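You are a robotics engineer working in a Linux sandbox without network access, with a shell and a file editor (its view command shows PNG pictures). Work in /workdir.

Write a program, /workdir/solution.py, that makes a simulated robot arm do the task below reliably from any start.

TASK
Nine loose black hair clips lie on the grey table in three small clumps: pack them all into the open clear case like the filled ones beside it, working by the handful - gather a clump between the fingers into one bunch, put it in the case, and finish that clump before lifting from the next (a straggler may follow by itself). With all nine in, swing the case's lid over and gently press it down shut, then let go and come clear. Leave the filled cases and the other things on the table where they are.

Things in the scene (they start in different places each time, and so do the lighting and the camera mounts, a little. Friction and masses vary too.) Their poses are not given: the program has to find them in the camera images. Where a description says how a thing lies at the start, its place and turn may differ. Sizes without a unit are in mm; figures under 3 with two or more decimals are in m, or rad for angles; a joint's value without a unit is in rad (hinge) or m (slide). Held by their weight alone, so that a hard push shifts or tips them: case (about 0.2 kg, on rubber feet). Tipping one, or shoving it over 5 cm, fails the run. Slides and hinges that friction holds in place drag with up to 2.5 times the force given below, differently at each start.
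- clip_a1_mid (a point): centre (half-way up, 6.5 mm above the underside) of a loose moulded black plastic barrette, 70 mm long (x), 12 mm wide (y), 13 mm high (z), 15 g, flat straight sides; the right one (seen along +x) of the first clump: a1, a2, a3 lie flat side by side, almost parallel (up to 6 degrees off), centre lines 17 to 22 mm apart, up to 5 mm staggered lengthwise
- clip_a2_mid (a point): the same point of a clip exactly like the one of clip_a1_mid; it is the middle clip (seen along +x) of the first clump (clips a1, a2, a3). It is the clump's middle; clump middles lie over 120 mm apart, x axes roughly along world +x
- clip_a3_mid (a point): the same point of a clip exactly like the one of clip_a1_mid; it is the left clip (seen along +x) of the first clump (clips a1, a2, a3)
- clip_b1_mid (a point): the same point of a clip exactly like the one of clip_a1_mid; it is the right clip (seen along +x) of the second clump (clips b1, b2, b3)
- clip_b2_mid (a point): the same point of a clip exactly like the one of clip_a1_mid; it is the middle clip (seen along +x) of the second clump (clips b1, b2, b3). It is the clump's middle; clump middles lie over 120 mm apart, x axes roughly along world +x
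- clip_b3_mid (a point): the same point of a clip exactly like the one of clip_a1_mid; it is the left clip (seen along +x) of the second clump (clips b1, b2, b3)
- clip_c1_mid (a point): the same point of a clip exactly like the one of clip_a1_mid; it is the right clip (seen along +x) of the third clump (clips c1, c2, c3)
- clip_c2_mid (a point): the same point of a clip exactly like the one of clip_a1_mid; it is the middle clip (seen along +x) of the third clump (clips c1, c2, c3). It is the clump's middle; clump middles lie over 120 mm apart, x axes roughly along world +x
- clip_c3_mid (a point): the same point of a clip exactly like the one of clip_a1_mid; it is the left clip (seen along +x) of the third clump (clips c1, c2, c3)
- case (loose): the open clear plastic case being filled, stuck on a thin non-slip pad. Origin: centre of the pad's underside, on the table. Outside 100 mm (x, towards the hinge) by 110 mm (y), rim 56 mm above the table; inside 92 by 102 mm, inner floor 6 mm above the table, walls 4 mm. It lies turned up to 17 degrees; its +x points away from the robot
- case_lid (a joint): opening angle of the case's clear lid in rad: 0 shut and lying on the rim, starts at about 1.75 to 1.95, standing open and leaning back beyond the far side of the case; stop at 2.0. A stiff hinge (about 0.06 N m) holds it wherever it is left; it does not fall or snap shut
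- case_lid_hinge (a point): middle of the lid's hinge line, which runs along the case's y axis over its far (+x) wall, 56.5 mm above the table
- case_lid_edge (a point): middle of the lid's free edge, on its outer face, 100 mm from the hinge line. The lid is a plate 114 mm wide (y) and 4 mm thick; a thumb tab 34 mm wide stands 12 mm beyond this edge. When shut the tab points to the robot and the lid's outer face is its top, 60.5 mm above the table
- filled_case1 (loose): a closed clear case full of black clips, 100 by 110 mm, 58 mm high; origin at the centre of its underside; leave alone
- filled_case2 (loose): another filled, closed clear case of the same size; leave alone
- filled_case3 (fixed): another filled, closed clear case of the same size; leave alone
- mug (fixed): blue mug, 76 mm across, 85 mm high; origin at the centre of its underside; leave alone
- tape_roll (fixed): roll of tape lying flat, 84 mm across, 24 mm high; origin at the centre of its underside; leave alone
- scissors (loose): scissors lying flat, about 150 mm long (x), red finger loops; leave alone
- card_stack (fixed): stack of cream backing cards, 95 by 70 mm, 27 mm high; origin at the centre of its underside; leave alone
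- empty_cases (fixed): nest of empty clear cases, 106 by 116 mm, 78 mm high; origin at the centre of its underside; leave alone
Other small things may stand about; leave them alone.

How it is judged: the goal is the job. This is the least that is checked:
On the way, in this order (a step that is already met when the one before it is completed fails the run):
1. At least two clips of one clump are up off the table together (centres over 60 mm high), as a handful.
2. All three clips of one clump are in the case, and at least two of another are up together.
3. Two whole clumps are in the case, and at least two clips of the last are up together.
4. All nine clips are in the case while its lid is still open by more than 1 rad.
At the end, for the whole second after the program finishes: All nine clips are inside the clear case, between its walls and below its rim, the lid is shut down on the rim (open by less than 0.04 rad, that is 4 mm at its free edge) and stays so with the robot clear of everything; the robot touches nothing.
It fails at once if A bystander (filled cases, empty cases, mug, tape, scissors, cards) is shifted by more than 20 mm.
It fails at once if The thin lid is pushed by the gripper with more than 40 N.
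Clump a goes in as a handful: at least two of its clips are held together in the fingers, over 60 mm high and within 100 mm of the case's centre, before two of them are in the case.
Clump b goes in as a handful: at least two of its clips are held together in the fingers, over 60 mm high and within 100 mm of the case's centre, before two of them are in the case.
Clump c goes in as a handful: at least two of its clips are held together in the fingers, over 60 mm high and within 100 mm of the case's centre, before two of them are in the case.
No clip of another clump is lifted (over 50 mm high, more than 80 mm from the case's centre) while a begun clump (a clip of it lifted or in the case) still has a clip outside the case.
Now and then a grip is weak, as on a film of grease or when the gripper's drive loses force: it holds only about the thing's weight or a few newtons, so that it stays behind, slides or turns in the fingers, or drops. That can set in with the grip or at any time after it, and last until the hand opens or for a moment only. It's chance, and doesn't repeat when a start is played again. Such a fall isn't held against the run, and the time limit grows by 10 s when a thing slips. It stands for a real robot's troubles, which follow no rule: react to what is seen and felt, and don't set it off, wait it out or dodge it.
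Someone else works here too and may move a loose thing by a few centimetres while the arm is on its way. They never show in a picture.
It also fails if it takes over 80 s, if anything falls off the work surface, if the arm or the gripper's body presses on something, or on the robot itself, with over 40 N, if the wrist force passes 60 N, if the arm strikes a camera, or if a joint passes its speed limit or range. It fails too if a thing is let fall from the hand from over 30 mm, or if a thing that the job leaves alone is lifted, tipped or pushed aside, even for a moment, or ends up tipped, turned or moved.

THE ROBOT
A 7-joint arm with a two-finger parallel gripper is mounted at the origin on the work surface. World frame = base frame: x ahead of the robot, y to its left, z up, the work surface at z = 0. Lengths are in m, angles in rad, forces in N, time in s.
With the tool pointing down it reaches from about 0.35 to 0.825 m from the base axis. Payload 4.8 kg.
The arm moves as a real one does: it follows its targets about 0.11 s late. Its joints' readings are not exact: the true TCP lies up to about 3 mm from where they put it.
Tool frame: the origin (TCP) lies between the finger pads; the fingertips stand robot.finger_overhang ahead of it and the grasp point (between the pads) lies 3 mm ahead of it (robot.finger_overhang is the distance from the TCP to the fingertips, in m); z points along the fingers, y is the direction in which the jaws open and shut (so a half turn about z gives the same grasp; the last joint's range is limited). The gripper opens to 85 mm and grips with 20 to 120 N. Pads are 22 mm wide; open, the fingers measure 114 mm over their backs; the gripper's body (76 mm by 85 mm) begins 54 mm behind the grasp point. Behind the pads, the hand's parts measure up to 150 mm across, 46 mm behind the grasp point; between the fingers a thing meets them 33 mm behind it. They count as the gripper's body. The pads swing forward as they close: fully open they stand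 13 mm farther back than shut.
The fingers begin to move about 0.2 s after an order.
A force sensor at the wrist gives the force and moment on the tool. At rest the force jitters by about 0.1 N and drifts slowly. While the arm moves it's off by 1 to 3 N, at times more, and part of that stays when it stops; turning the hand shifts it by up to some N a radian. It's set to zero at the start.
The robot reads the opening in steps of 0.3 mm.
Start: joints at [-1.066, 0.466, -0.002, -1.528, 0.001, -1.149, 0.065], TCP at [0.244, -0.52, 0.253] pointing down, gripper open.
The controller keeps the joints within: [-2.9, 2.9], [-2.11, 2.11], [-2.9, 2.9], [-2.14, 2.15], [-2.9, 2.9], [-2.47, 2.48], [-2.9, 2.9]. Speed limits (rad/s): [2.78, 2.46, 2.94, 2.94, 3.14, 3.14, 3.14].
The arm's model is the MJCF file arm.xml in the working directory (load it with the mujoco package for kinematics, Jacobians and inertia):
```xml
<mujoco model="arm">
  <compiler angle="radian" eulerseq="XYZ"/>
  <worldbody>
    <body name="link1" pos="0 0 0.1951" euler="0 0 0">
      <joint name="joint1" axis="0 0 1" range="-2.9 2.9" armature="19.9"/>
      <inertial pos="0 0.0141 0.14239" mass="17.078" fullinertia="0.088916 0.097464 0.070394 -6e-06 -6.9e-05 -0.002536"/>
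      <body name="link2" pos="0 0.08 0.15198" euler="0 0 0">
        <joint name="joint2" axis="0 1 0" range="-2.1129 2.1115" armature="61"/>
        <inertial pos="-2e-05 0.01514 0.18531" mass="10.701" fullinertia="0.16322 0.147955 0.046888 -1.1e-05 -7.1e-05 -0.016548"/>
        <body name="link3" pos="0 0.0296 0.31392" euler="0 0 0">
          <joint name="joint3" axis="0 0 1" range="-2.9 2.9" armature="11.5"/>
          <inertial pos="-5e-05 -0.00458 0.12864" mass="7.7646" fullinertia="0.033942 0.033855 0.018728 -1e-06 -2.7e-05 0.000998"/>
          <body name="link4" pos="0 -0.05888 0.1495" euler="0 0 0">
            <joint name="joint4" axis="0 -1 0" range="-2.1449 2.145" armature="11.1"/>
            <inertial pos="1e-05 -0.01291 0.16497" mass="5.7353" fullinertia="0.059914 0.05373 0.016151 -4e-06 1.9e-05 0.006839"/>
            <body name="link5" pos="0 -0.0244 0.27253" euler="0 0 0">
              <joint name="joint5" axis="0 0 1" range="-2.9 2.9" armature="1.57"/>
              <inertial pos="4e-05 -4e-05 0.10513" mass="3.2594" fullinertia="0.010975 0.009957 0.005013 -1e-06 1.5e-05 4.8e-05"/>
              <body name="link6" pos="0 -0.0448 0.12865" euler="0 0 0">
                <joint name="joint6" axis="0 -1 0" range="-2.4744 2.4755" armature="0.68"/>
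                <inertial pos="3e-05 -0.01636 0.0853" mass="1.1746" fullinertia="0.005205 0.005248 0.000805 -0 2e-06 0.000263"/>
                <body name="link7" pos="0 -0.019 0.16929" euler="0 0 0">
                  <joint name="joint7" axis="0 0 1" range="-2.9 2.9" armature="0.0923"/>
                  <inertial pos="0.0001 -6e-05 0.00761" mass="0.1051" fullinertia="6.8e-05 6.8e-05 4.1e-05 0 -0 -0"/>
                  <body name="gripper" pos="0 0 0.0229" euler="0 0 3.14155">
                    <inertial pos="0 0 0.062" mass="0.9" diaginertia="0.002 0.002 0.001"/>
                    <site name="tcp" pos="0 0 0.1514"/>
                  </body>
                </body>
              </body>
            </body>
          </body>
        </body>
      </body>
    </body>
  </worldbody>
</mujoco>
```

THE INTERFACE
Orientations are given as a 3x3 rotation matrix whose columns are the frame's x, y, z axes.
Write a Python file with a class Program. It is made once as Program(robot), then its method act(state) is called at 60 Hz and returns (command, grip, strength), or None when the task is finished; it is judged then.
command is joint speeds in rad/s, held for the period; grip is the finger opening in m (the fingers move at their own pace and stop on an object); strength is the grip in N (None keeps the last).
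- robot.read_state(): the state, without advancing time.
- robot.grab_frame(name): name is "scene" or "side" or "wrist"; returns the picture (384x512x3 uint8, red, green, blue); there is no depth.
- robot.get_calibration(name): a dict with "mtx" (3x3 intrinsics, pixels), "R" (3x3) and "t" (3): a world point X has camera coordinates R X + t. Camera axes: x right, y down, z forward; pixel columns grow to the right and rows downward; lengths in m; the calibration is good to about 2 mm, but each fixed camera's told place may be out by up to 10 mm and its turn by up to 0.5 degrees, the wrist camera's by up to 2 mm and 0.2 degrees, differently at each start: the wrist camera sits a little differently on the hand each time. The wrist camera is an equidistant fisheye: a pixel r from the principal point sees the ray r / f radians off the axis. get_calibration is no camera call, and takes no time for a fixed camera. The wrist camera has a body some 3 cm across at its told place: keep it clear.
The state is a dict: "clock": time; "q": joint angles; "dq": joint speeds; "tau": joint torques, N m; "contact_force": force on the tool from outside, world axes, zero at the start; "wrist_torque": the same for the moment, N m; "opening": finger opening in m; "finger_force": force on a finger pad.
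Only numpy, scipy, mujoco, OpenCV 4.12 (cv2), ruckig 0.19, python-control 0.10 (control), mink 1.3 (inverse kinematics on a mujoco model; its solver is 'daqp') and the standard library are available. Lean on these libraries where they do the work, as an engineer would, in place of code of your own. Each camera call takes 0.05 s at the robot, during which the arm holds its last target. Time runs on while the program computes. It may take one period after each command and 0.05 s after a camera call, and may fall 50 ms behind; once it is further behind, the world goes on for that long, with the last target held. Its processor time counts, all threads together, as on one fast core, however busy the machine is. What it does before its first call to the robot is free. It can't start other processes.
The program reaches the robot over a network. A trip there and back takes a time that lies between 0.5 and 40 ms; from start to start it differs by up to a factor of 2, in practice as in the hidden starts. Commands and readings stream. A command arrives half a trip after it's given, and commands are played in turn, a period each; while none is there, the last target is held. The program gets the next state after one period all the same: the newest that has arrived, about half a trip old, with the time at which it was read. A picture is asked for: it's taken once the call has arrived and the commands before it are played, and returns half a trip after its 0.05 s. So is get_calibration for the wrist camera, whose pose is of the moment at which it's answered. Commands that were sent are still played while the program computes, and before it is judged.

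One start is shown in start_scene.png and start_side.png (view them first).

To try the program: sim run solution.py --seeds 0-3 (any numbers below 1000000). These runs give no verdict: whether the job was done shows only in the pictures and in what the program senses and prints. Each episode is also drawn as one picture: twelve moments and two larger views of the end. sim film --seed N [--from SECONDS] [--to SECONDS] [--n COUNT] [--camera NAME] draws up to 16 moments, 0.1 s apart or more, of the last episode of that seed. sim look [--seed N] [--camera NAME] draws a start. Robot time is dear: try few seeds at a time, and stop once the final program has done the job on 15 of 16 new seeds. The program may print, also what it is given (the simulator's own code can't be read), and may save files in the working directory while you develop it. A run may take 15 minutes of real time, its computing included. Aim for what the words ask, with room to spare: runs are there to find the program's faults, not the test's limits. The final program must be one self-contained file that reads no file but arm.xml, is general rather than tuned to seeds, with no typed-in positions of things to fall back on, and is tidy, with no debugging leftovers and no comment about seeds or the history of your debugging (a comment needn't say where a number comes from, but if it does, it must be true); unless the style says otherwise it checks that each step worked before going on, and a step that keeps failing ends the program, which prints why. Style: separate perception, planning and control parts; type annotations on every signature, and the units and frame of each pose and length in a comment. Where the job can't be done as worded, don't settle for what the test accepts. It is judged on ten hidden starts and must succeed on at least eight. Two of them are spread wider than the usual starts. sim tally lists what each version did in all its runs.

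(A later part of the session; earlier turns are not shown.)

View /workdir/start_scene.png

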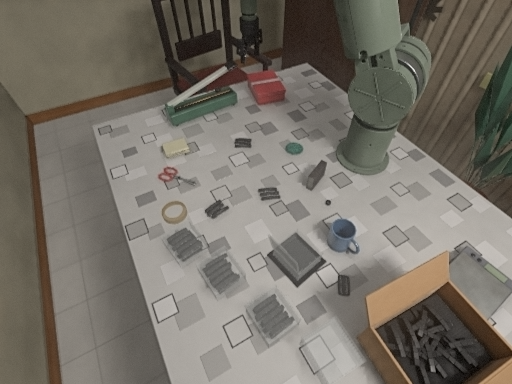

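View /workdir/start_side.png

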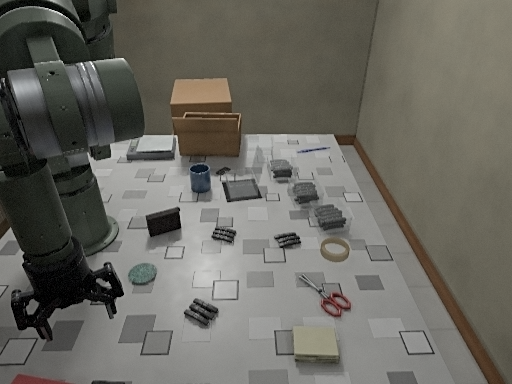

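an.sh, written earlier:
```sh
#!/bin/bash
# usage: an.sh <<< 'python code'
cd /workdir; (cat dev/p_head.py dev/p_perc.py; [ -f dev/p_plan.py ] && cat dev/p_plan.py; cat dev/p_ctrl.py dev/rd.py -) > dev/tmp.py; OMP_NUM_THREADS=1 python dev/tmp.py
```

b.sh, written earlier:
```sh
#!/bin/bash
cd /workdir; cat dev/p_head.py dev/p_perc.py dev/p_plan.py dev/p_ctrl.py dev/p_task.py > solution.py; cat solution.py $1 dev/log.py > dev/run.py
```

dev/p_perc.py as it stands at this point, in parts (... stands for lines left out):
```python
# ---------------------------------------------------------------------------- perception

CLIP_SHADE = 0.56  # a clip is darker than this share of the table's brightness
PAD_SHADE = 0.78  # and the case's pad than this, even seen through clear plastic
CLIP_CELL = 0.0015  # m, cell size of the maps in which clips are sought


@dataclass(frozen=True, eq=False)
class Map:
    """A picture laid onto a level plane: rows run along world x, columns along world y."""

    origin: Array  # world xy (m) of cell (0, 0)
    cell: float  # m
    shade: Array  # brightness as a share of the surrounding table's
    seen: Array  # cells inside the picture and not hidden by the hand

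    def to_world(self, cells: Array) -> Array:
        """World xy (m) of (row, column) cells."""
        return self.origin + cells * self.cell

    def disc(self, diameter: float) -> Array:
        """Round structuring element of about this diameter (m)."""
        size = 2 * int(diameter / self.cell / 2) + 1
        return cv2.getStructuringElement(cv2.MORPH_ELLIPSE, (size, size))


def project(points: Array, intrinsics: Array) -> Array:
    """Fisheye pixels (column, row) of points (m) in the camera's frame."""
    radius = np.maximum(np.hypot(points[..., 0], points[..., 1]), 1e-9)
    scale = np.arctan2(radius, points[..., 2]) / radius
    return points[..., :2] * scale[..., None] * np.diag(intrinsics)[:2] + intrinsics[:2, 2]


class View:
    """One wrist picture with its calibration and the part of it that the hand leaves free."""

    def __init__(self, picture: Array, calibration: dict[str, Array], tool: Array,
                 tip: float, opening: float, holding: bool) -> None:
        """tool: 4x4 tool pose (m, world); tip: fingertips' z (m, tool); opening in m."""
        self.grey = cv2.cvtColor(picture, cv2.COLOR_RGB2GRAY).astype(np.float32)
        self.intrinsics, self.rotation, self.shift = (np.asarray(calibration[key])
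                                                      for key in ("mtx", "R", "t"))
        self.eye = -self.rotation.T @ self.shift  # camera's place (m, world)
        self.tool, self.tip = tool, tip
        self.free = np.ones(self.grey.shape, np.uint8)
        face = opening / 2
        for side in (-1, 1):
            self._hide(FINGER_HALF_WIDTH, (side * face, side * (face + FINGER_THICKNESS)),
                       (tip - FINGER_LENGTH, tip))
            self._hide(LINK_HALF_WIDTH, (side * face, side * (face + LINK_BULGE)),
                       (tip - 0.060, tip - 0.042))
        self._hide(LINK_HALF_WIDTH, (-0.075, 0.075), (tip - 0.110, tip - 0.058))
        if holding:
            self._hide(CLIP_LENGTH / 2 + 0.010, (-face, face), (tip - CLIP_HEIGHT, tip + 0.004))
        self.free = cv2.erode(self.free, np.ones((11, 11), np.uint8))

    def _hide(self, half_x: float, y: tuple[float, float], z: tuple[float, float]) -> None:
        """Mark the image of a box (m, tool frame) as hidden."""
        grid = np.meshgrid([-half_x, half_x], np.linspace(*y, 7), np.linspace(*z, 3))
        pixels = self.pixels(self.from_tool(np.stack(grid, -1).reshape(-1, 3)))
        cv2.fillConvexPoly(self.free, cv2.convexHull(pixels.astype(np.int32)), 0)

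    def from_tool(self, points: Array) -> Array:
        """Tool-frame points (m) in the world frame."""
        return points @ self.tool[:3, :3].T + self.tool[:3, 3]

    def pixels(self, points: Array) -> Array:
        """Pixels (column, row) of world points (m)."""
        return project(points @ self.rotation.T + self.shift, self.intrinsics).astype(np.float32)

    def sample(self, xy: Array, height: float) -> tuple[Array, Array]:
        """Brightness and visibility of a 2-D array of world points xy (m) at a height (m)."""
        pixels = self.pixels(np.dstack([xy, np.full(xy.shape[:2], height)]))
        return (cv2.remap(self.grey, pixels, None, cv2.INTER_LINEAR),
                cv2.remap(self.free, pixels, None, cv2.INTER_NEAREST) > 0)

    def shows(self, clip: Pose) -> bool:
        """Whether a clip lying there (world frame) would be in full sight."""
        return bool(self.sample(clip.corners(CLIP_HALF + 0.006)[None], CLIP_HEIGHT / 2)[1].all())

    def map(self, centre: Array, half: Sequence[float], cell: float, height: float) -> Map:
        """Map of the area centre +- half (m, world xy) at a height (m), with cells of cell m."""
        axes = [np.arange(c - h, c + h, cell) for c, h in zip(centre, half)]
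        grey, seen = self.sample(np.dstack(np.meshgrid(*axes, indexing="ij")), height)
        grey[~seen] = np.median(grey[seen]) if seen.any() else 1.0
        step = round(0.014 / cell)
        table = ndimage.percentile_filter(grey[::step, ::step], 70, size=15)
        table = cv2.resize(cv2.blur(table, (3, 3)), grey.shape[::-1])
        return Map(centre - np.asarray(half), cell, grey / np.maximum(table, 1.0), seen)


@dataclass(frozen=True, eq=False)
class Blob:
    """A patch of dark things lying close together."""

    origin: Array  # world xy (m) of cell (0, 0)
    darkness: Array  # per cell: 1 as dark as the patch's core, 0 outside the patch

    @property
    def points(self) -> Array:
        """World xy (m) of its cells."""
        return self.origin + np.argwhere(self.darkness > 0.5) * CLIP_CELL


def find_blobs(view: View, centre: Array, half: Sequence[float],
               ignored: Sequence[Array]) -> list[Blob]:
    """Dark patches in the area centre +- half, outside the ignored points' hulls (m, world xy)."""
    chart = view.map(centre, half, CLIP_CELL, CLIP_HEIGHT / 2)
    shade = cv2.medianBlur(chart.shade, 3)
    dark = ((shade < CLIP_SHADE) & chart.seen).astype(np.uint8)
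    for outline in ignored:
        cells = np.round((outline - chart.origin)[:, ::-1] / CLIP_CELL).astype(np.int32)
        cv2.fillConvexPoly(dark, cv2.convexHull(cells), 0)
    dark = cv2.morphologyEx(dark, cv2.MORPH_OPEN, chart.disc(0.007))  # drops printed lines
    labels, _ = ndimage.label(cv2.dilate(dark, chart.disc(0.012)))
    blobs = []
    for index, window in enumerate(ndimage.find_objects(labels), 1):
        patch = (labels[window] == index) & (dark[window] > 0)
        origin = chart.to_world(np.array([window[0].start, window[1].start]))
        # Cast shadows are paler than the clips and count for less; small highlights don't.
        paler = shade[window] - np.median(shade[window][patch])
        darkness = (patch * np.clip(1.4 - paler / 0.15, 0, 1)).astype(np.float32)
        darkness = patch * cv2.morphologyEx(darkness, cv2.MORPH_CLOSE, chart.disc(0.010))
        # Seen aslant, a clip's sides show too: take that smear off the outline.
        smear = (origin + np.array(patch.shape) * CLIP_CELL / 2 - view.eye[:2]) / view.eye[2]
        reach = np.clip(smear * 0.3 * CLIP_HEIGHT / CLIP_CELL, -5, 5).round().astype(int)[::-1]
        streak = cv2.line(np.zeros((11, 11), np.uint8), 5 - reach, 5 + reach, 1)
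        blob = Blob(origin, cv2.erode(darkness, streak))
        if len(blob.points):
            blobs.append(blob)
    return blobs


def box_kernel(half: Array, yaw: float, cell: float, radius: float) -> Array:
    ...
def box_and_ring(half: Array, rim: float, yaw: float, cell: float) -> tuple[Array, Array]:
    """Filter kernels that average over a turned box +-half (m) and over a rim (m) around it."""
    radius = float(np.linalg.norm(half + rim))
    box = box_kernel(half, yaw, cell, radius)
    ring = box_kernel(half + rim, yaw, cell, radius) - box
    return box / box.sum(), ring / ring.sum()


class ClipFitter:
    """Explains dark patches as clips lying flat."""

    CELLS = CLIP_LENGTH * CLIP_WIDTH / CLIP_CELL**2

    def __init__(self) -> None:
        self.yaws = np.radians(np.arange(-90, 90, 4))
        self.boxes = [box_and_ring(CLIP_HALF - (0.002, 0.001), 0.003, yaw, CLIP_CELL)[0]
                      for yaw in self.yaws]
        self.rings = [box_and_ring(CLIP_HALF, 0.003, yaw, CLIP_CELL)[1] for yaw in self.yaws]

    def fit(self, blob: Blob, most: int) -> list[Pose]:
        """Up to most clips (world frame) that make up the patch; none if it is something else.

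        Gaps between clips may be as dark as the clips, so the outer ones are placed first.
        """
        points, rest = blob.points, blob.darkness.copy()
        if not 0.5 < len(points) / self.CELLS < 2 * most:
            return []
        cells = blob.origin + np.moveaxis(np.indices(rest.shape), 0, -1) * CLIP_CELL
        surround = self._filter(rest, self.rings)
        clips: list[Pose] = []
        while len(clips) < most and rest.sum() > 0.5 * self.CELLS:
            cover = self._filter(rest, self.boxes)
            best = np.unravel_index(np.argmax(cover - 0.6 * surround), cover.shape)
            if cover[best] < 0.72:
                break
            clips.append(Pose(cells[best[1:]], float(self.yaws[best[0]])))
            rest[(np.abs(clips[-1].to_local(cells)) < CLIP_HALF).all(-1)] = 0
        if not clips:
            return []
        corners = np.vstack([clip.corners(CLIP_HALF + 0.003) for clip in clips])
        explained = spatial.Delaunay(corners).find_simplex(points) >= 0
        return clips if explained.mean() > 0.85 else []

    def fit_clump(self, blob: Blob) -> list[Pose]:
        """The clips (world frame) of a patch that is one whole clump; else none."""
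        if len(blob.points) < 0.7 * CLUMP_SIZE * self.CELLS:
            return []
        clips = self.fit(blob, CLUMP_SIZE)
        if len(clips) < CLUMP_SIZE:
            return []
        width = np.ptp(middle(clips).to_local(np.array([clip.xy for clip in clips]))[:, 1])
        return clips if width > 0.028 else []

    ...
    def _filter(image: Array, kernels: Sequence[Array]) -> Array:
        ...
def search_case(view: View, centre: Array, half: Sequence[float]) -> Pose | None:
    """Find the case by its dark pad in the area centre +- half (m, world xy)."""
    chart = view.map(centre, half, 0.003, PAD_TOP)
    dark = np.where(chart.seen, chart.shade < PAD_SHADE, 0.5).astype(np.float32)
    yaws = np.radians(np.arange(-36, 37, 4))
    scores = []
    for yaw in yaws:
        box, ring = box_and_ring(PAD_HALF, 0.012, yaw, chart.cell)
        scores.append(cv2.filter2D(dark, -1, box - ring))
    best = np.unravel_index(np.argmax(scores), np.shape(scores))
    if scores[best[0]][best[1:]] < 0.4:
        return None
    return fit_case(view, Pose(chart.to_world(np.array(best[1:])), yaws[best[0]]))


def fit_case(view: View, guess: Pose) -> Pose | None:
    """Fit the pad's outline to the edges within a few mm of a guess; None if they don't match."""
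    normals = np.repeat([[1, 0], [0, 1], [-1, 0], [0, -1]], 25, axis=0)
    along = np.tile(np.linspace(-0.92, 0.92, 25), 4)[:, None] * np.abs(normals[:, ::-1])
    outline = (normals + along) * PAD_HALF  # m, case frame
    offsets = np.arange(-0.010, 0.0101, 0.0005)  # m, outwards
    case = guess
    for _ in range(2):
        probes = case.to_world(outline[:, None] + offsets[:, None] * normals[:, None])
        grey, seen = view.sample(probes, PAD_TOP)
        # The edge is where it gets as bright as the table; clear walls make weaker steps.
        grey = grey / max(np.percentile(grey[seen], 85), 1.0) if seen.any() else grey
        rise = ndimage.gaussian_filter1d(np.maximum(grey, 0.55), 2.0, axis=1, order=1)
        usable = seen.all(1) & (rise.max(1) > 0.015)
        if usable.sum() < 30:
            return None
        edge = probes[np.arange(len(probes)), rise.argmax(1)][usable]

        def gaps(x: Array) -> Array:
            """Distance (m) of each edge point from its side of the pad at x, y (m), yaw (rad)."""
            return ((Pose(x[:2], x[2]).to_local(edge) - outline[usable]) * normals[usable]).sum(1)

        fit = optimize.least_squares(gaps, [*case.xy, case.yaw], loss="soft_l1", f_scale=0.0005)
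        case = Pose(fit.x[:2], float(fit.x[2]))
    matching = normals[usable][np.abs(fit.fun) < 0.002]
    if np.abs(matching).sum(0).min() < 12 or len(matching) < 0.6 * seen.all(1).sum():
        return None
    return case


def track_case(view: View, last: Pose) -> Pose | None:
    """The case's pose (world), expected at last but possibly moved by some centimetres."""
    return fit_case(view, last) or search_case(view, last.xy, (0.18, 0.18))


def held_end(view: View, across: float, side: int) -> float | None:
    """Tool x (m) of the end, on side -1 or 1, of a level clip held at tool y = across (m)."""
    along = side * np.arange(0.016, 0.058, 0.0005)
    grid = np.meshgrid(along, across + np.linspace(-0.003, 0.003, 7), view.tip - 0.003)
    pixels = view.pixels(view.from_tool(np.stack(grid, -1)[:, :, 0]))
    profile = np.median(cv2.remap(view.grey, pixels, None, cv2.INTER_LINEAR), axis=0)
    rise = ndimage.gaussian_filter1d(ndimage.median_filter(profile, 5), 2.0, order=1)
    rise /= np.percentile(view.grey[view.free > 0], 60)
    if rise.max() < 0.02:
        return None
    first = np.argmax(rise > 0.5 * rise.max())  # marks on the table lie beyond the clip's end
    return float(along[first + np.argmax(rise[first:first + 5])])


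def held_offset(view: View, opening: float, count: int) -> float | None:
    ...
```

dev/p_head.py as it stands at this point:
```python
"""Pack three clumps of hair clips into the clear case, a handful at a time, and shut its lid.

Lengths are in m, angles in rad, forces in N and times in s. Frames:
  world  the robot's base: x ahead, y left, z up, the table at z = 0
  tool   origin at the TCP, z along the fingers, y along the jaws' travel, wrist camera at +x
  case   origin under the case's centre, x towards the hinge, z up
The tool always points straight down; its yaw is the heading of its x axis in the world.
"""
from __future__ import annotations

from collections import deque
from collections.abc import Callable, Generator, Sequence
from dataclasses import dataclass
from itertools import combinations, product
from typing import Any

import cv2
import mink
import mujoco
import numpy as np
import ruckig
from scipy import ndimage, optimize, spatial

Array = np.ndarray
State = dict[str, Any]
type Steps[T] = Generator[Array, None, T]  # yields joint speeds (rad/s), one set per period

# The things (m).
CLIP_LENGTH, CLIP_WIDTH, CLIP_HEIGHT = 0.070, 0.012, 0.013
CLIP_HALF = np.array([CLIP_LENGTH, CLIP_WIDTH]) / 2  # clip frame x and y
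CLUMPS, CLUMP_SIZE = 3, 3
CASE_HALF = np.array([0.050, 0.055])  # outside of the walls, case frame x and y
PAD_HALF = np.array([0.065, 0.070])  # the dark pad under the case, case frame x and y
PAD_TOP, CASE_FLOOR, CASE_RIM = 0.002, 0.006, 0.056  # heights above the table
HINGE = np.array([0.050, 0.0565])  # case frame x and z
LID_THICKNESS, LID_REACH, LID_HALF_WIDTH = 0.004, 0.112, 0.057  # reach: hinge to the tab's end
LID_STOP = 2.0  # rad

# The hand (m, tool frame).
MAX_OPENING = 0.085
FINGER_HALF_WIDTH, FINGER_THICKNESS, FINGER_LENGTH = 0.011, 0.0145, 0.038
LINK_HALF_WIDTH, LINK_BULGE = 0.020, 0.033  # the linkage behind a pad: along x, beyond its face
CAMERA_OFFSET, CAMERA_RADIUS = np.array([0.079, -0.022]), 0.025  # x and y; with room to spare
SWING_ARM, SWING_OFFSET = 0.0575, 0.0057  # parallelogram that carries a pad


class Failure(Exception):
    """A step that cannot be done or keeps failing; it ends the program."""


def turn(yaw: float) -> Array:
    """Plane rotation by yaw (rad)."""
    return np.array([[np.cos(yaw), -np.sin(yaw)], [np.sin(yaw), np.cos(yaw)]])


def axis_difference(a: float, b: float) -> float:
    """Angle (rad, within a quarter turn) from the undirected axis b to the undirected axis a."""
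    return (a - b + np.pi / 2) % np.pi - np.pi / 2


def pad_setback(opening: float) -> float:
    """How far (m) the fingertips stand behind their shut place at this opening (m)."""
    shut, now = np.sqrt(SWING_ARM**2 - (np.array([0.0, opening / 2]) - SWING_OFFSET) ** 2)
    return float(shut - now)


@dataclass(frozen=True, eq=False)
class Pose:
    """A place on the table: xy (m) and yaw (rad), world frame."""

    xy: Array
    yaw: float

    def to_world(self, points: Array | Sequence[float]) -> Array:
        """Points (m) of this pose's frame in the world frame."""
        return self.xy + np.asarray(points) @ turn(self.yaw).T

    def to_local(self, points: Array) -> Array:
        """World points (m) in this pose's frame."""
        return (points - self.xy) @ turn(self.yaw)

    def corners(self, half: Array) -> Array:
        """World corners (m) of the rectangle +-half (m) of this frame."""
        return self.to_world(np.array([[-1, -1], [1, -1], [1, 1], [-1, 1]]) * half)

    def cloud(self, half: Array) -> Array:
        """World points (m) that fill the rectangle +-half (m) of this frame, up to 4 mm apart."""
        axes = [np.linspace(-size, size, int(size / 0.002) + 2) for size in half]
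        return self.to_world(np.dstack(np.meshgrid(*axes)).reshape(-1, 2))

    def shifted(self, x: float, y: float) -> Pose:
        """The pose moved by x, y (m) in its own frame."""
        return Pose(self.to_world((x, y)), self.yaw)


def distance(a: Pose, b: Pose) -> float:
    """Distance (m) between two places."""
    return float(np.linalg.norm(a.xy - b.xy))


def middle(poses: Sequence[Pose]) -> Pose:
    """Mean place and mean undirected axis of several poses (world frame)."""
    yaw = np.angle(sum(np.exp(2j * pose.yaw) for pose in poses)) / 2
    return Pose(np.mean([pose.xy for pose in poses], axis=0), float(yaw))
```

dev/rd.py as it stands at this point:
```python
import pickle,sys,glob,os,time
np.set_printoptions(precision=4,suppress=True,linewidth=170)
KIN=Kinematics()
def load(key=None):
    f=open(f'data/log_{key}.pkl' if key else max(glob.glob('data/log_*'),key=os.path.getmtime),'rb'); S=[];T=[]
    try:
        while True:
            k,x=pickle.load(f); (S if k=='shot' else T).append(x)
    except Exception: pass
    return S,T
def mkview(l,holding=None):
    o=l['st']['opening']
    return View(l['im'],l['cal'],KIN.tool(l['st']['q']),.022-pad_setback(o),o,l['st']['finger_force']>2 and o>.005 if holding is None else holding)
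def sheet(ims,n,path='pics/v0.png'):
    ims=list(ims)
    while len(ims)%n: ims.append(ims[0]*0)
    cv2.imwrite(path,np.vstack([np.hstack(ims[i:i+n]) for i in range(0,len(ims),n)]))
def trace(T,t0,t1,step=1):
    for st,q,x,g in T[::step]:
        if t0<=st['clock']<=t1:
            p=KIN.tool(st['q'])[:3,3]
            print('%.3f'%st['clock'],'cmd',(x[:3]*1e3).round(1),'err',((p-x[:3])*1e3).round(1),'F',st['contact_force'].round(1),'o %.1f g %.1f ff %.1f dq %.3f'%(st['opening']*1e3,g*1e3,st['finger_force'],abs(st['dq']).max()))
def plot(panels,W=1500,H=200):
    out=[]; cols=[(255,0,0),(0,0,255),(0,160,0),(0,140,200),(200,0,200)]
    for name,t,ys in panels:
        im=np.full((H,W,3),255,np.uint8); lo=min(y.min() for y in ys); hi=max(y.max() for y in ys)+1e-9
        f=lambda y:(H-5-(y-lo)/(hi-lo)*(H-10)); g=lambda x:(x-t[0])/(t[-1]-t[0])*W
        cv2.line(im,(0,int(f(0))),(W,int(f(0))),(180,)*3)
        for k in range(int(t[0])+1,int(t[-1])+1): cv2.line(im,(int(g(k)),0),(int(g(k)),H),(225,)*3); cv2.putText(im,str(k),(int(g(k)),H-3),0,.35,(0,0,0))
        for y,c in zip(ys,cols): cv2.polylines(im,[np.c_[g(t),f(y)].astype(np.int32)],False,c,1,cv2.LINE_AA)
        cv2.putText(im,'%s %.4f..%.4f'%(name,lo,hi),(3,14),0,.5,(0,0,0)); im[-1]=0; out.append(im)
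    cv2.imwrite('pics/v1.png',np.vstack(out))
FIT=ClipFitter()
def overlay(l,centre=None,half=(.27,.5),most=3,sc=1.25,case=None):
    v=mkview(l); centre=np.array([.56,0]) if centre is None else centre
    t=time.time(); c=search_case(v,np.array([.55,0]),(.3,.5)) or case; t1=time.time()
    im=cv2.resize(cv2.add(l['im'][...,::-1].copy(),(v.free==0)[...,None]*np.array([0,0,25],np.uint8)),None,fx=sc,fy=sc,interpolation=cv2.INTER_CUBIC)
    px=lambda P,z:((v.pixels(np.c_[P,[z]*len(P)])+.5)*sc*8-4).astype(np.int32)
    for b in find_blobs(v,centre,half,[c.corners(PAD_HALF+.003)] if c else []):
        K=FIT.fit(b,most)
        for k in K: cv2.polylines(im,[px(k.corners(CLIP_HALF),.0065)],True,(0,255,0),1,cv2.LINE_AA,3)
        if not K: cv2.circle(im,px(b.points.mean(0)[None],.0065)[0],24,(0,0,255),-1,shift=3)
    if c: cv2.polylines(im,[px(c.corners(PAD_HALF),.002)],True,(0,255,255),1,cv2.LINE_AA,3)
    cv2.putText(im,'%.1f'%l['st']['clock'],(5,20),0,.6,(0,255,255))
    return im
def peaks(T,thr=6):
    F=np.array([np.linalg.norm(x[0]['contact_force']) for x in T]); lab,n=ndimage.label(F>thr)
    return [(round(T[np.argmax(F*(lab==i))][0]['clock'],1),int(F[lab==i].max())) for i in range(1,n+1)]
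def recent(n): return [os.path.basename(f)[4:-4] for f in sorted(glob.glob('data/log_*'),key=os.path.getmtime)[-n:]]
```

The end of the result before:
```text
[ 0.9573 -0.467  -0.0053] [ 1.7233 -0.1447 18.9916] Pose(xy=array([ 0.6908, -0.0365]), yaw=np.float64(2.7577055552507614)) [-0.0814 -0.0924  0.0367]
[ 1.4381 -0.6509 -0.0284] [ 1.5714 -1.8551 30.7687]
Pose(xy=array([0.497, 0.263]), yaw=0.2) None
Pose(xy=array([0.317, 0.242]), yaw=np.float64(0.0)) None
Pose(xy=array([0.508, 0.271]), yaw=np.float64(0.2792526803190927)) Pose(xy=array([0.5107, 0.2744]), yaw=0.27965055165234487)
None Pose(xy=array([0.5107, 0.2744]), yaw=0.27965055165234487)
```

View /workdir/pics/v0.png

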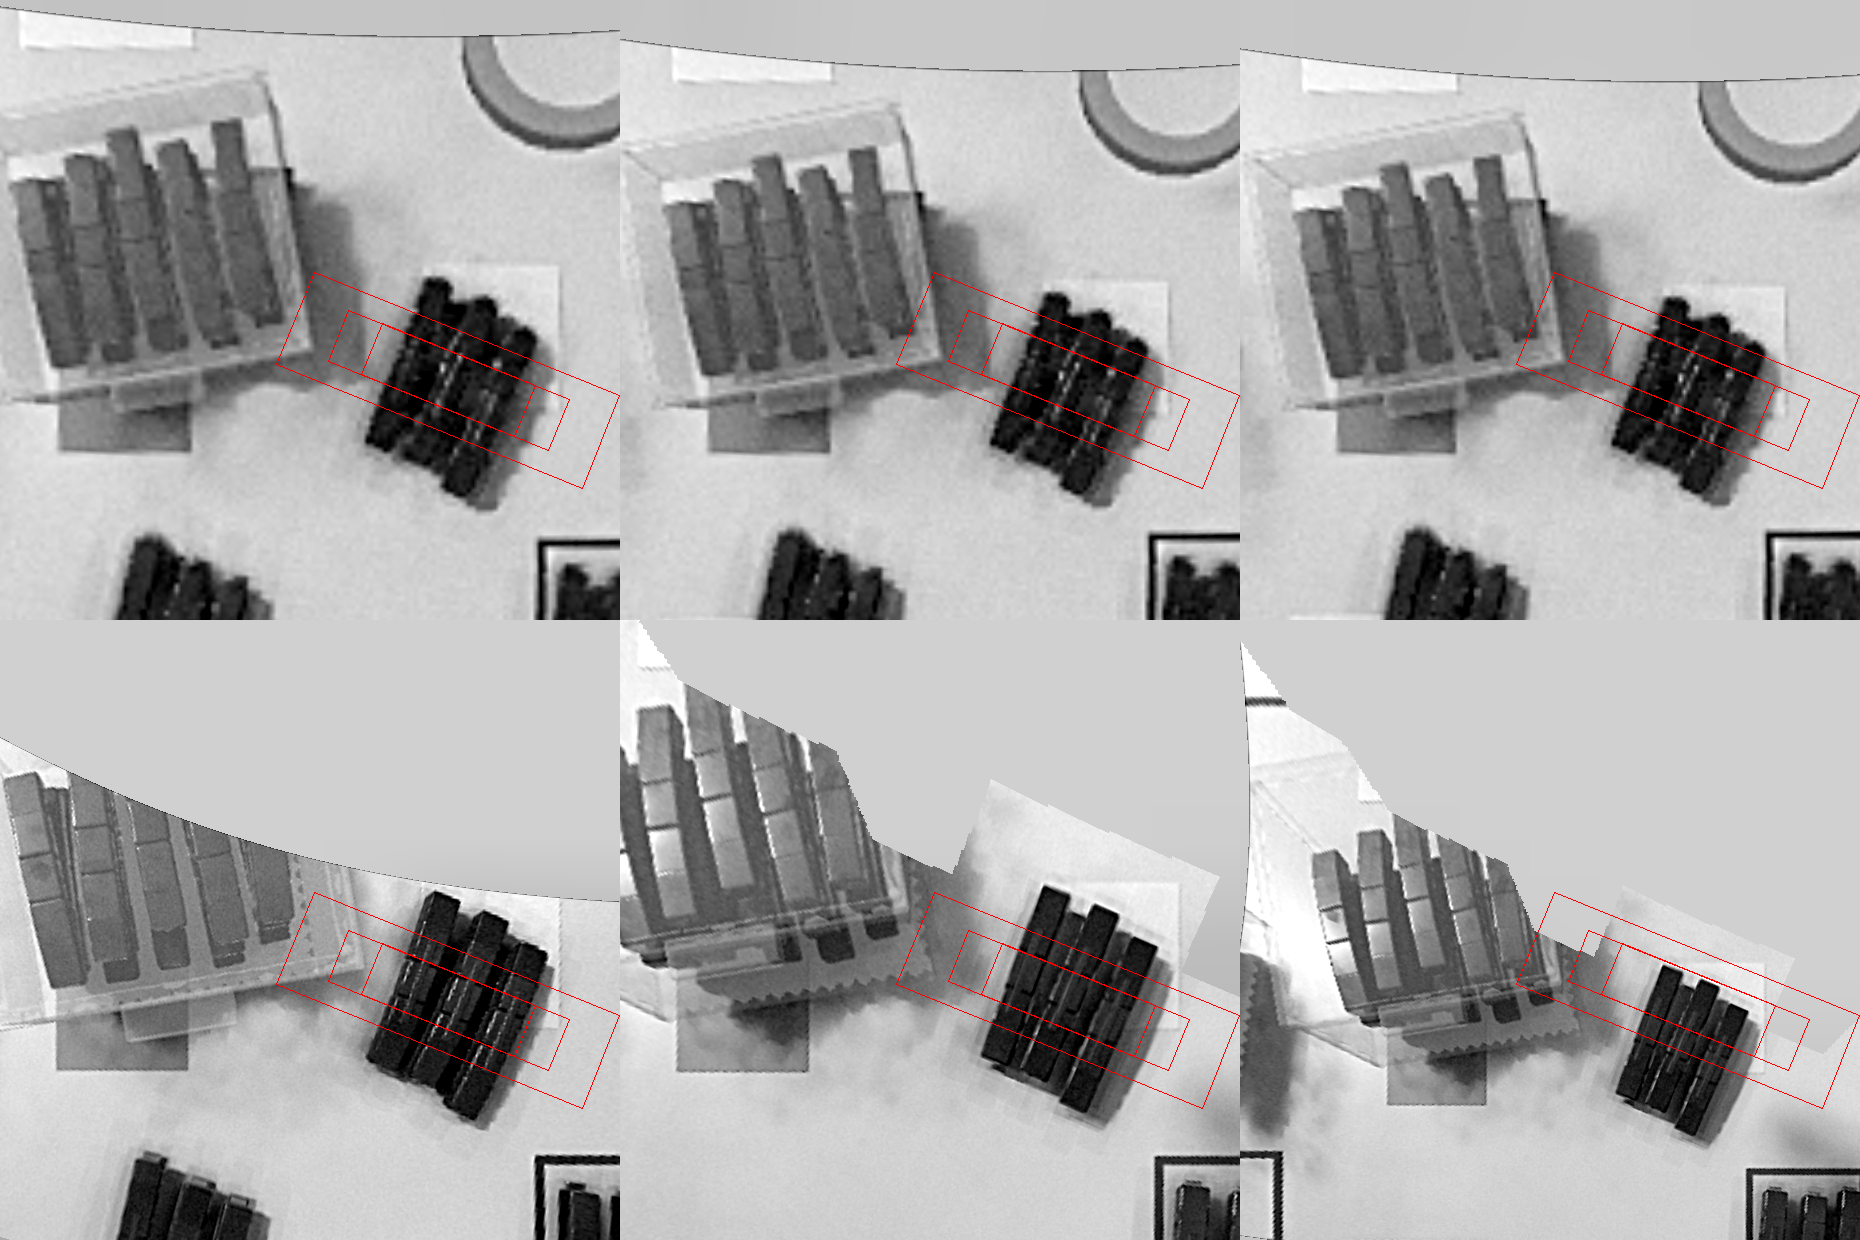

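```bash
cd /workdir && cat > dev/ed.py <<'E'
def sub(s,a,b):
    assert a in s,a
    return s.replace(a,b)
def between(s,a,b,new):
    i=s.index(a); j=s.index(b,i); return s[:i]+new+s[j:]
E
python - <<'E'
exec(open('dev/ed.py').read())
s=open('dev/p_perc.py').read()
s=sub(s,"""        self.grey = cv2.cvtColor(picture, cv2.COLOR_RGB2GRAY).astype(np.float32)
""","""        self.grey = cv2.cvtColor(picture, cv2.COLOR_RGB2GRAY).astype(np.float32)
        smooth = cv2.blur(picture.astype(np.float32), (3, 3)) + 10.0
        hue = smooth / smooth.sum(-1, keepdims=True)
        self.tint = np.linalg.norm(hue - np.median(hue[::8, ::8], axis=(0, 1)), axis=-1)
""")
s=between(s,"    def sample(","    def shows",'''    def sample(self, xy: Array, height: float) -> tuple[Array, Array, Array]:
        """Brightness, tint and visibility of a 2-D array of world xy (m) at a height (m)."""
        pixels = self.pixels(np.dstack([xy, np.full(xy.shape[:2], height)]))
        return (cv2.remap(self.grey, pixels, None, cv2.INTER_LINEAR),
                cv2.remap(self.tint, pixels, None, cv2.INTER_LINEAR),
                cv2.remap(self.free, pixels, None, cv2.INTER_NEAREST) > 0)

''')
s=sub(s,"CLIP_HEIGHT / 2)[1].all()","CLIP_HEIGHT / 2)[2].all()")
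s=sub(s,"grey, seen = self.sample","grey, tint, seen = self.sample")
s=sub(s,"grey, seen = view.sample","grey, _, seen = view.sample")
s=sub(s,"grey / np.maximum(table, 1.0), seen)","grey / np.maximum(table, 1.0),\n                   seen & (tint > TINT_LIMIT), seen)")
s=sub(s,"    seen: Array  #","    coloured: Array  # cells that are not grey\n    seen: Array  #")
s=sub(s,"CLIP_CELL = ","TINT_LIMIT = 0.035  # distance in chromaticity from the table's grey that counts as colour\nCLIP_CELL = ")
s=sub(s,'''    def disc(self''','''    def grain(self) -> Array:
        """Per cell, the direction of edges as (cos, sin) of twice their yaw; short if faint."""
        logarithm = np.log(self.shade + 0.05)
        slope = (ndimage.gaussian_filter(logarithm, 0.7, order=(1, 0))
                 + 1j * ndimage.gaussian_filter(logarithm, 0.7, order=(0, 1)))
        doubled = -slope**2 / (np.abs(slope) ** 2 + 0.04**2)
        doubled *= ndimage.binary_erosion(self.seen, iterations=3)
        return np.dstack([doubled.real, doubled.imag]).astype(np.float32)

    def blank(self, outlines: Sequence[Array]) -> Array:
        """Cells within the hull of any of these sets of points (m, world xy)."""
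        mask = np.zeros(self.shade.shape, np.uint8)
        for outline in outlines:
            cells = np.round((outline - self.origin)[:, ::-1] / self.cell).astype(np.int32)
            cv2.fillConvexPoly(mask, cv2.convexHull(cells), 1)
        return mask > 0

    def disc(self''')
s=sub(s,"0 outside the patch\n","0 outside the patch\n    grain: Array  # per cell, as in Map.grain\n    shade: float  # of its core, as a share of the table's brightness\n")
s=between(s,"def find_blobs","    dark = cv2.morphologyEx(dark",'''def find_blobs(chart: Map, eye: Array, ignored: Sequence[Array]) -> list[Blob]:
    """Dark patches of a map seen from eye, outside the ignored points' hulls (m, world)."""
    shade, grain = cv2.medianBlur(chart.shade, 3), chart.grain()
    dark = ((shade < CLIP_SHADE) & chart.seen & ~chart.blank(ignored)).astype(np.uint8)
''')
s=sub(s,"        paler = shade[window] - np.median(shade[window][patch])\n","        core = float(np.median(shade[window][patch]))\n        paler = shade[window] - core\n")
s=sub(s,"view.eye[:2]) / view.eye[2]","eye[:2]) / eye[2]")
s=sub(s,"Blob(origin, cv2.erode(darkness, streak))","Blob(origin, cv2.erode(darkness, streak), grain[window], core)")
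s=sub(s,'''class ClipFitter:''','''def filtered(image: Array, kernel: Array) -> Array:
    """The image, taken as zero beyond its border, correlated with the kernel."""
    return cv2.filter2D(image.astype(np.float32), -1, kernel, borderType=cv2.BORDER_CONSTANT)


def along(grain: Array, yaw: float) -> Array:
    """Per cell, how well its edges run along yaw (rad): from -1 across to 1 along."""
    return grain @ np.array([np.cos(2 * yaw), np.sin(2 * yaw)], np.float32)


def peaks(chart: Map, scores: Array, yaws: Array, count: int, least: float) -> list[Pose]:
    """Up to count poses (world), 80 mm apart, that score best in scores[yaw, row, column]."""
    best, found = scores.max(0), []
    while len(found) < count and best.max() > least:
        row, column = np.unravel_index(best.argmax(), best.shape)
        found.append(Pose(chart.to_world(np.array([row, column])),
                          float(yaws[scores[:, row, column].argmax()])))
        cv2.circle(best, (int(column), int(row)), round(0.08 / chart.cell), -1.0, cv2.FILLED)
    return found


class ClipFitter:''')
s=sub(s,'''        surround = self._filter(rest, self.rings)
''','''        outline = np.array([0.3 * filtered(along(blob.grain, yaw), box + ring)
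                            - 0.6 * filtered(rest, ring)
                            for yaw, box, ring in zip(self.yaws, self.boxes, self.rings)])
''')
s=sub(s,"self._filter(rest, self.boxes)","np.array([filtered(rest, box) for box in self.boxes])")
s=sub(s,"cover - 0.6 * surround","cover + outline")
s=between(s,"        if len(blob.points) < 0.7","def fit_case",'''        if not 0.7 < len(blob.points) / self.CELLS / CLUMP_SIZE < 2 or blob.shade > 0.5:
            return []
        clips = self.fit(blob, CLUMP_SIZE)
        if len(clips) < CLUMP_SIZE:
            return []
        mean = middle(clips)
        stagger, width = np.ptp(mean.to_local(np.array([clip.xy for clip in clips])), axis=0)
        splay = max(abs(axis_difference(clip.yaw, mean.yaw)) for clip in clips)
        return clips if 0.026 < width < 0.060 and stagger < 0.025 and splay < 0.35 else []


def find_filled_cases(view: View, centre: Array, half: Sequence[float],
                      ignored: Sequence[Array]) -> list[Pose]:
    """The filled cases (world) in the area centre +- half (m), by their rows of dimmed clips."""
    chart = view.map(centre, half, 0.0025, FILLING_HEIGHT)
    usable = chart.seen & ~chart.blank(ignored) & ~chart.coloured
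    dim = np.where(usable, np.clip((0.72 - chart.shade) / 0.2, -0.5, 0.5), -0.3 * chart.seen)
    grain = chart.grain() * (usable & (chart.shade < 0.8))[..., None]
    yaws = np.radians(np.arange(-48, 49, 4))
    scores = []
    for yaw in yaws:
        box, ring = box_and_ring(FILLING_HALF, 0.010, yaw, chart.cell)
        scores.append(filtered(dim, box - 0.5 * ring) + 1.5 * filtered(along(grain, yaw), box))
    return peaks(chart, np.array(scores), yaws, FILLED_CASES, 0.5)


def find_case(view: View, centre: Array, half: Sequence[float],
              last: Pose | None = None) -> Pose | None:
    """The open case (world), by its dark pad, in the area centre +- half (m, world xy)."""
    chart = view.map(centre, half, 0.003, PAD_TOP)
    dark = ((chart.shade < PAD_SHADE) & ~chart.coloured) - 0.5
    yaws = np.radians(np.arange(-36, 37, 4))
    scores = np.array([filtered(dark * chart.seen,
                                np.subtract(*box_and_ring(PAD_HALF, 0.012, yaw, chart.cell)))
                       for yaw in yaws])
    guesses = peaks(chart, scores, yaws, 3, 0.2) + ([last] if last else [])
    matches, case = max((fit_case(view, guess) for guess in guesses),
                        key=lambda fit: fit[0], default=(0, None))
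    return case if matches else None


''')
s=sub(s,'''def fit_case(view: View, guess: Pose) -> Pose | None:
    """Fit the pad's outline to the edges within a few mm of a guess; None if they don't match."""''','''def fit_case(view: View, guess: Pose) -> tuple[int, Pose]:
    """Fit the pad's outline to edges near a guess (world): how many match (0: too few), and where."""''')
s=sub(s,"< 30:\n            return None","< 30:\n            return 0, case")
s=between(s,"        return None\n    return case\n","def held_end",'''        return 0, case
    return len(matching), case


def track_case(view: View, last: Pose) -> Pose | None:
    """The case's pose (world), expected at last but possibly moved by some centimetres."""
    return find_case(view, last.xy, (0.15, 0.15), last)


''')
s=s.replace("    along = np.tile","    lengthwise = np.tile").replace("(normals + along)","(normals + lengthwise)")
s=s.replace("    along = side *","    steps = side *").replace("np.meshgrid(along, across","np.meshgrid(steps, across").replace("float(along[first","float(steps[first")
open('dev/p_perc.py','w').write(s)
s=open('dev/p_head.py').read()
s=sub(s,"LID_STOP = 2.0  # rad\n","LID_STOP = 2.0  # rad\nFILLED_CASES = 3\nFILLING_HALF, FILLING_HEIGHT = np.array([0.037, 0.044]), 0.038  # the clips in a filled case\n")
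open('dev/p_head.py','w').write(s)
s=open('dev/rd.py').read()
s=between(s,"def overlay","def peaks",'''def overlay(l,centre=None,half=(.32,.52),most=3,sc=1.25,clump=False):
    v=mkview(l); centre=np.array([.58,0]) if centre is None else centre
    c=find_case(v,np.array([.55,0]),(.3,.5))
    im=cv2.resize(cv2.add(l['im'][...,::-1].copy(),(v.free==0)[...,None]*np.array([0,0,25],np.uint8)),None,fx=sc,fy=sc,interpolation=cv2.INTER_CUBIC)
    px=lambda P,z:((v.pixels(np.c_[P,[z]*len(P)])+.5)*sc*8-4).astype(np.int32)
    ig=[c.corners(PAD_HALF+.003)] if c else []; ch=v.map(centre,half,CLIP_CELL,CLIP_HEIGHT/2)
    for p in px(ch.to_world(np.argwhere(ch.coloured)[::23]),.0065)//8: im[min(p[1],im.shape[0]-1),min(p[0],im.shape[1]-1)]=(255,0,255)
    for b in find_blobs(ch,v.eye,ig[:1]):
        K=FIT.fit_clump(b) if clump else FIT.fit(b,most)
        for k in K: cv2.polylines(im,[px(k.corners(CLIP_HALF),.0065)],True,(0,255,0),1,cv2.LINE_AA,3)
        if K: ig.append(np.vstack([k.corners(CLIP_HALF+.01) for k in K])); cv2.putText(im,'%.2f'%b.shade,px(b.points.mean(0)[None],.0065)[0]//8+(22,0),0,.4,(0,255,0))
        if not K: cv2.circle(im,px(b.points.mean(0)[None],.0065)[0],24,(0,0,255),-1,shift=3)
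    if clump:
        for f in find_filled_cases(v,centre,half,ig): cv2.polylines(im,[px(f.corners(CASE_HALF),.058)],True,(255,255,0),1,cv2.LINE_AA,3)
    if c: cv2.polylines(im,[px(c.corners(PAD_HALF),.002)],True,(0,255,255),1,cv2.LINE_AA,3)
    cv2.putText(im,'%.1f'%l['st']['clock'],(5,20),0,.6,(0,255,255))
    return im
''').replace("def peaks(","def fpeaks(")
open('dev/rd.py','w').write(s)
E
dev/an.sh <<'E'
ims=[];H=[]
for k in recent(9):
    S,T=load(k); t=time.time(); ims.append(overlay(S[0],clump=True)); print(time.time()-t)
    for l in S[1:]:
        if l['name']=='wrist' and l['st']['opening']>.07 and len(H)<20 and not(k=='0.4724' and l['st']['clock']>27):
            p=KIN.tool(l['st']['q'])[:2,3]; H.append(overlay(l,p,(.1,.1),sc=2)[200:540,420:780])
sheet(ims,3); sheet(H,5,'pics/v1.png')
E
```

View /workdir/pics/v0.png

View /workdir/pics/v1.png

```text
Traceback (most recent call last):
  File "/workdir/dev/tmp.py", line 840, in <module>
    S,T=load(k); t=time.time(); ims.append(overlay(S[0],clump=True)); print(time.time()-t)
                                           ~~~~~~~^^^^^^^^^^^^^^^^^
  File "/workdir/dev/tmp.py", line 825, in overlay
    K=FIT.fit_clump(b) if clump else FIT.fit(b,most)
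      ~~~~~~~~~~~~~^^^
  File "/workdir/dev/tmp.py", line 341, in fit_clump
    clips = self.fit(blob, CLUMP_SIZE)
  File "/workdir/dev/tmp.py", line 320, in fit
    outline = np.array([0.3 * filtered(along(blob.grain, yaw), box + ring)
                                                               ~~~~^~~~~~
ValueError: operands could not be broadcast together with shapes (51,51) (53,53)
```

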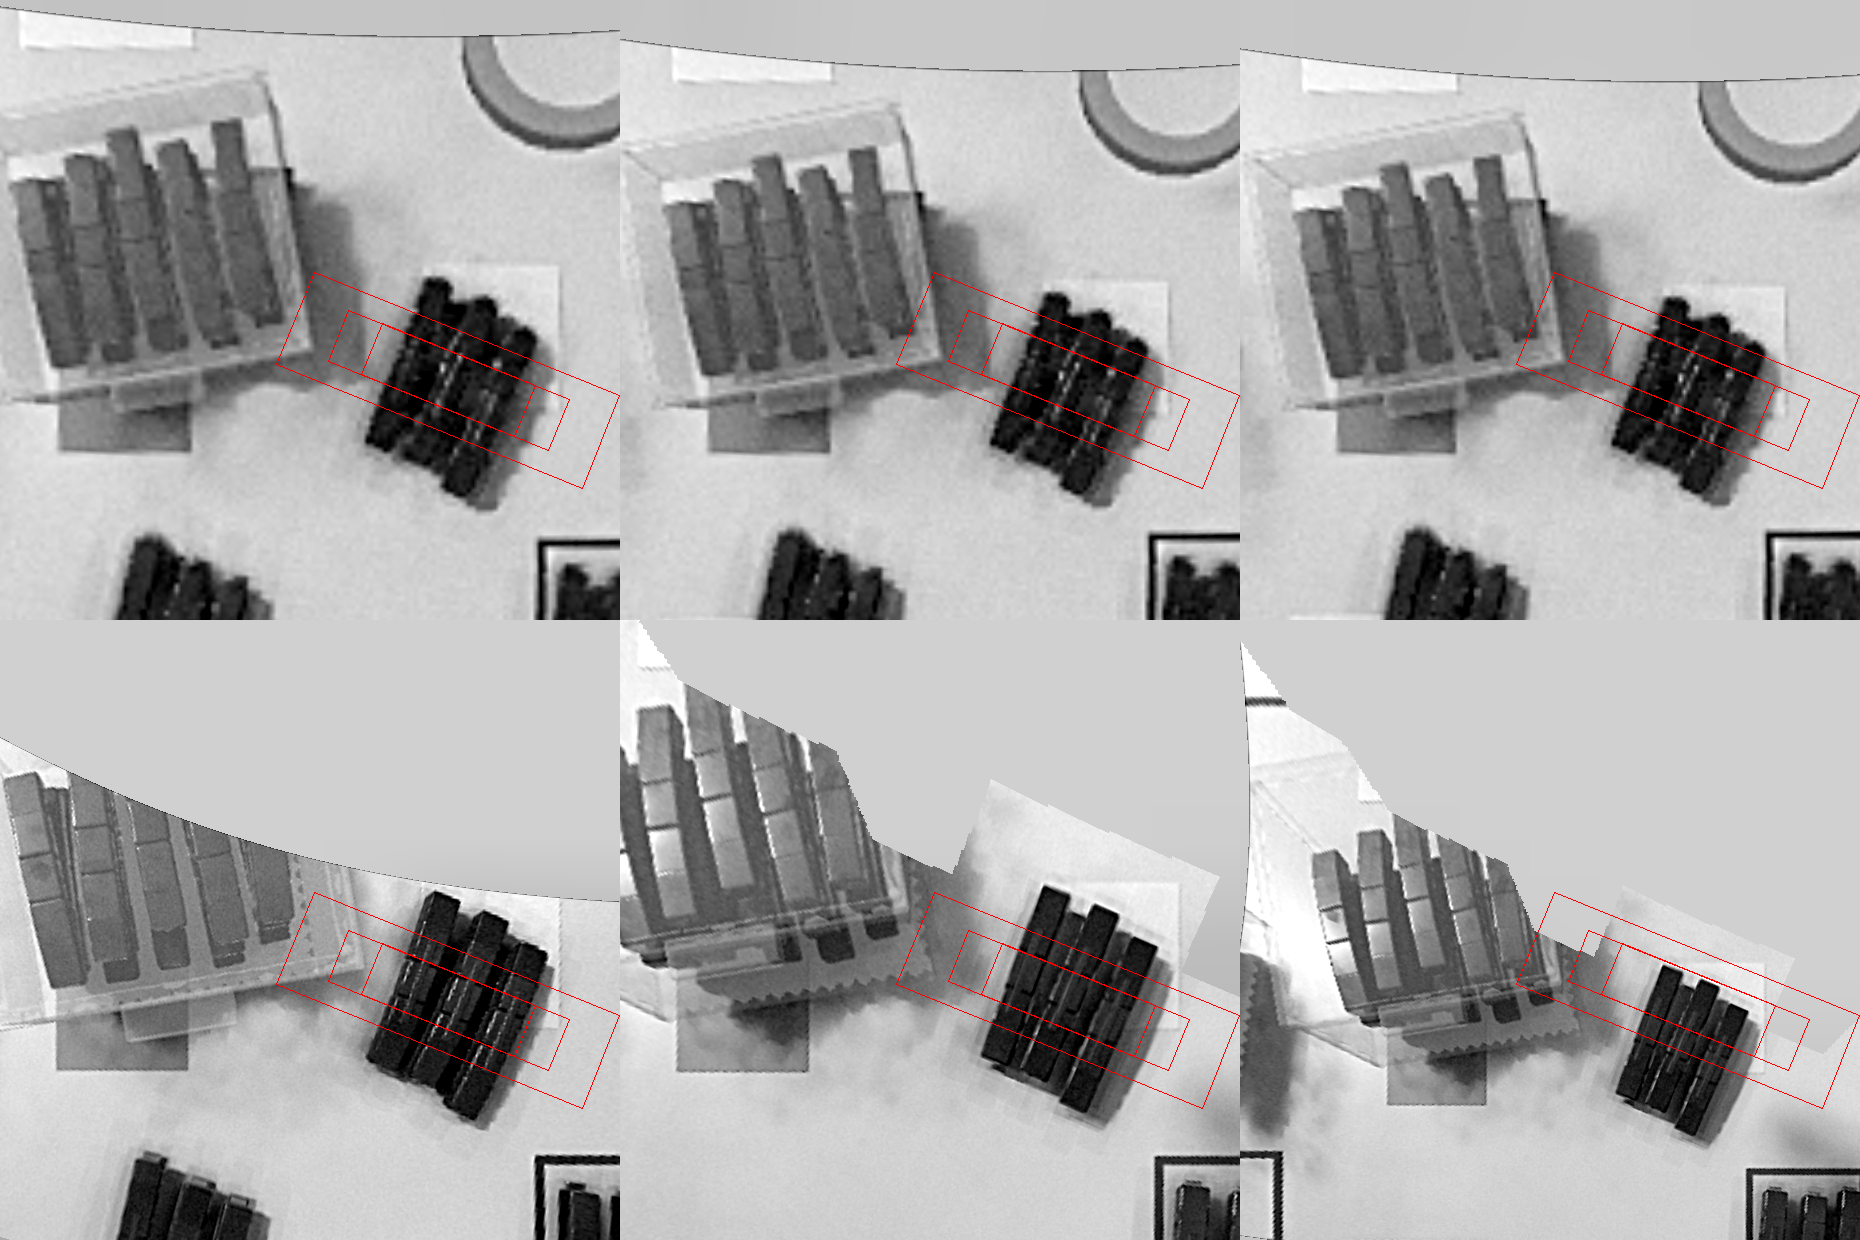

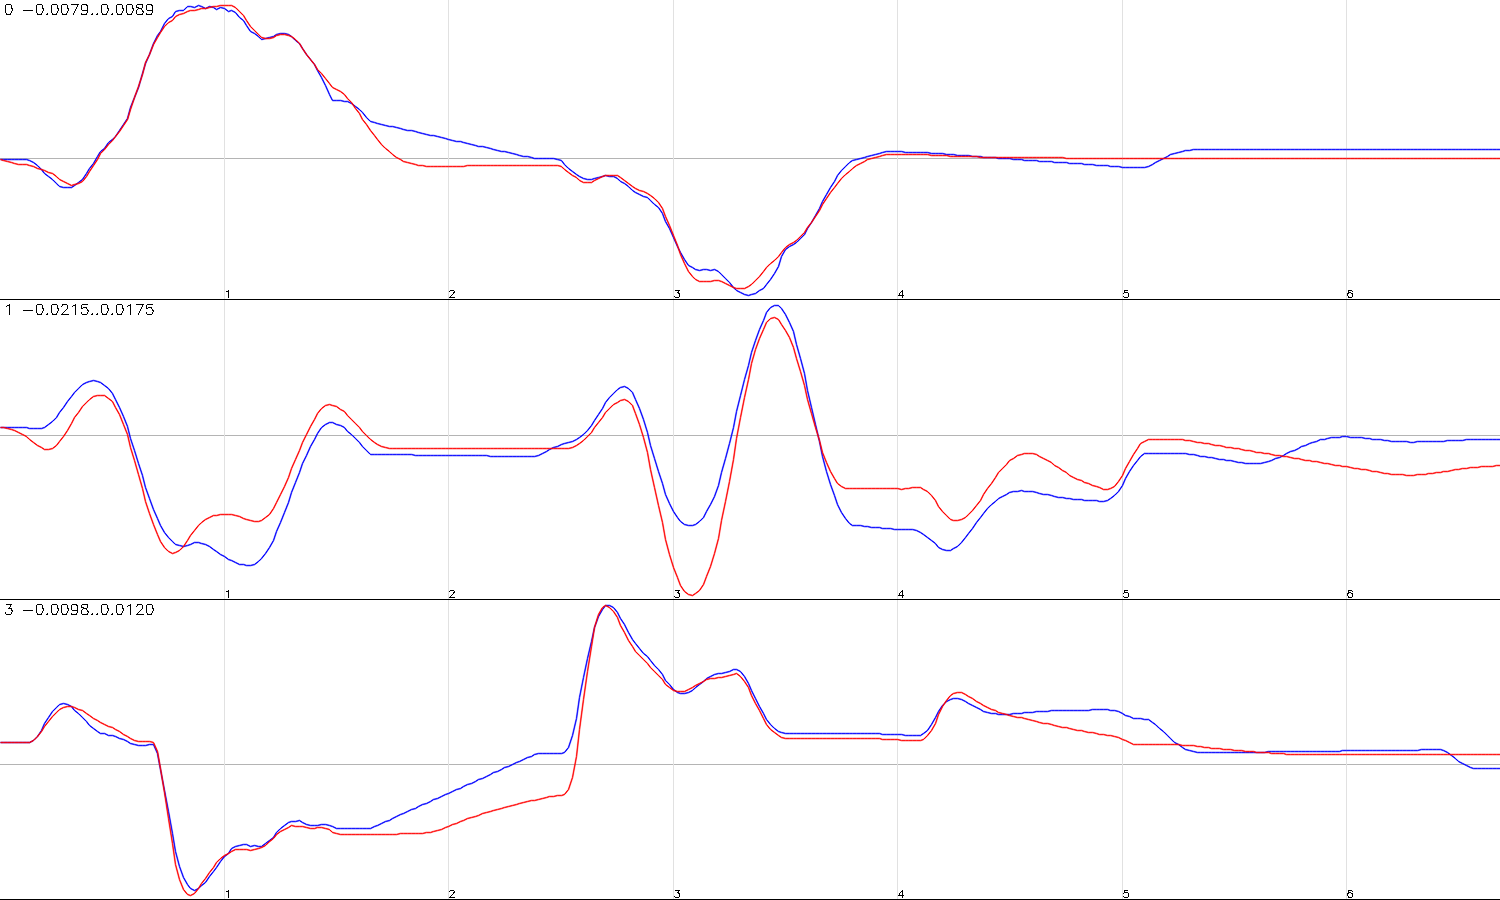

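```bash
cd /workdir && python - <<'E'
exec(open('dev/ed.py').read())
s=open('dev/p_perc.py').read()
s=sub(s,"""np.array([0.3 * filtered(along(blob.grain, yaw), box + ring)
                            - 0.6 * filtered(rest, ring)
                            for yaw, box, ring in zip(self.yaws, self.boxes, self.rings)])""","""np.array([0.5 * filtered(along(blob.grain, yaw), wide)
                            - 0.6 * filtered(rest, ring)
                            for yaw, wide, ring in zip(self.yaws, self.wide_boxes, self.rings)])""")
s=sub(s,"        self.rings = ","        self.wide_boxes = [box_and_ring(CLIP_HALF + (0, 0.002), 0.003, yaw, CLIP_CELL)[0]\n                           for yaw in self.yaws]\n        self.rings = ")
open('dev/p_perc.py','w').write(s)
E
cat > dev/chk.py <<'E'
ims=[];H=[]
for k in recent(9):
    S,T=load(k); t=time.time(); ims.append(overlay(S[0],clump=True)); print(k,round(time.time()-t,2))
    for l in S[1:]:
        if l['name']=='wrist' and l['st']['opening']>.07 and len(H)<25 and not(k=='0.4724' and l['st']['clock']>27):
            p=KIN.tool(l['st']['q'])[:2,3]; H.append(overlay(l,p,(.1,.1),sc=2)[200:540,420:780])
sheet(ims,3); sheet(H,5,'pics/v1.png')
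E
dev/an.sh < dev/chk.py
```

```text
0.4487 1.77
0.4511 2.43
0.4041 1.71
0.4462 2.39
0.4296 1.84
0.4360 1.89
0.4724 2.03
```

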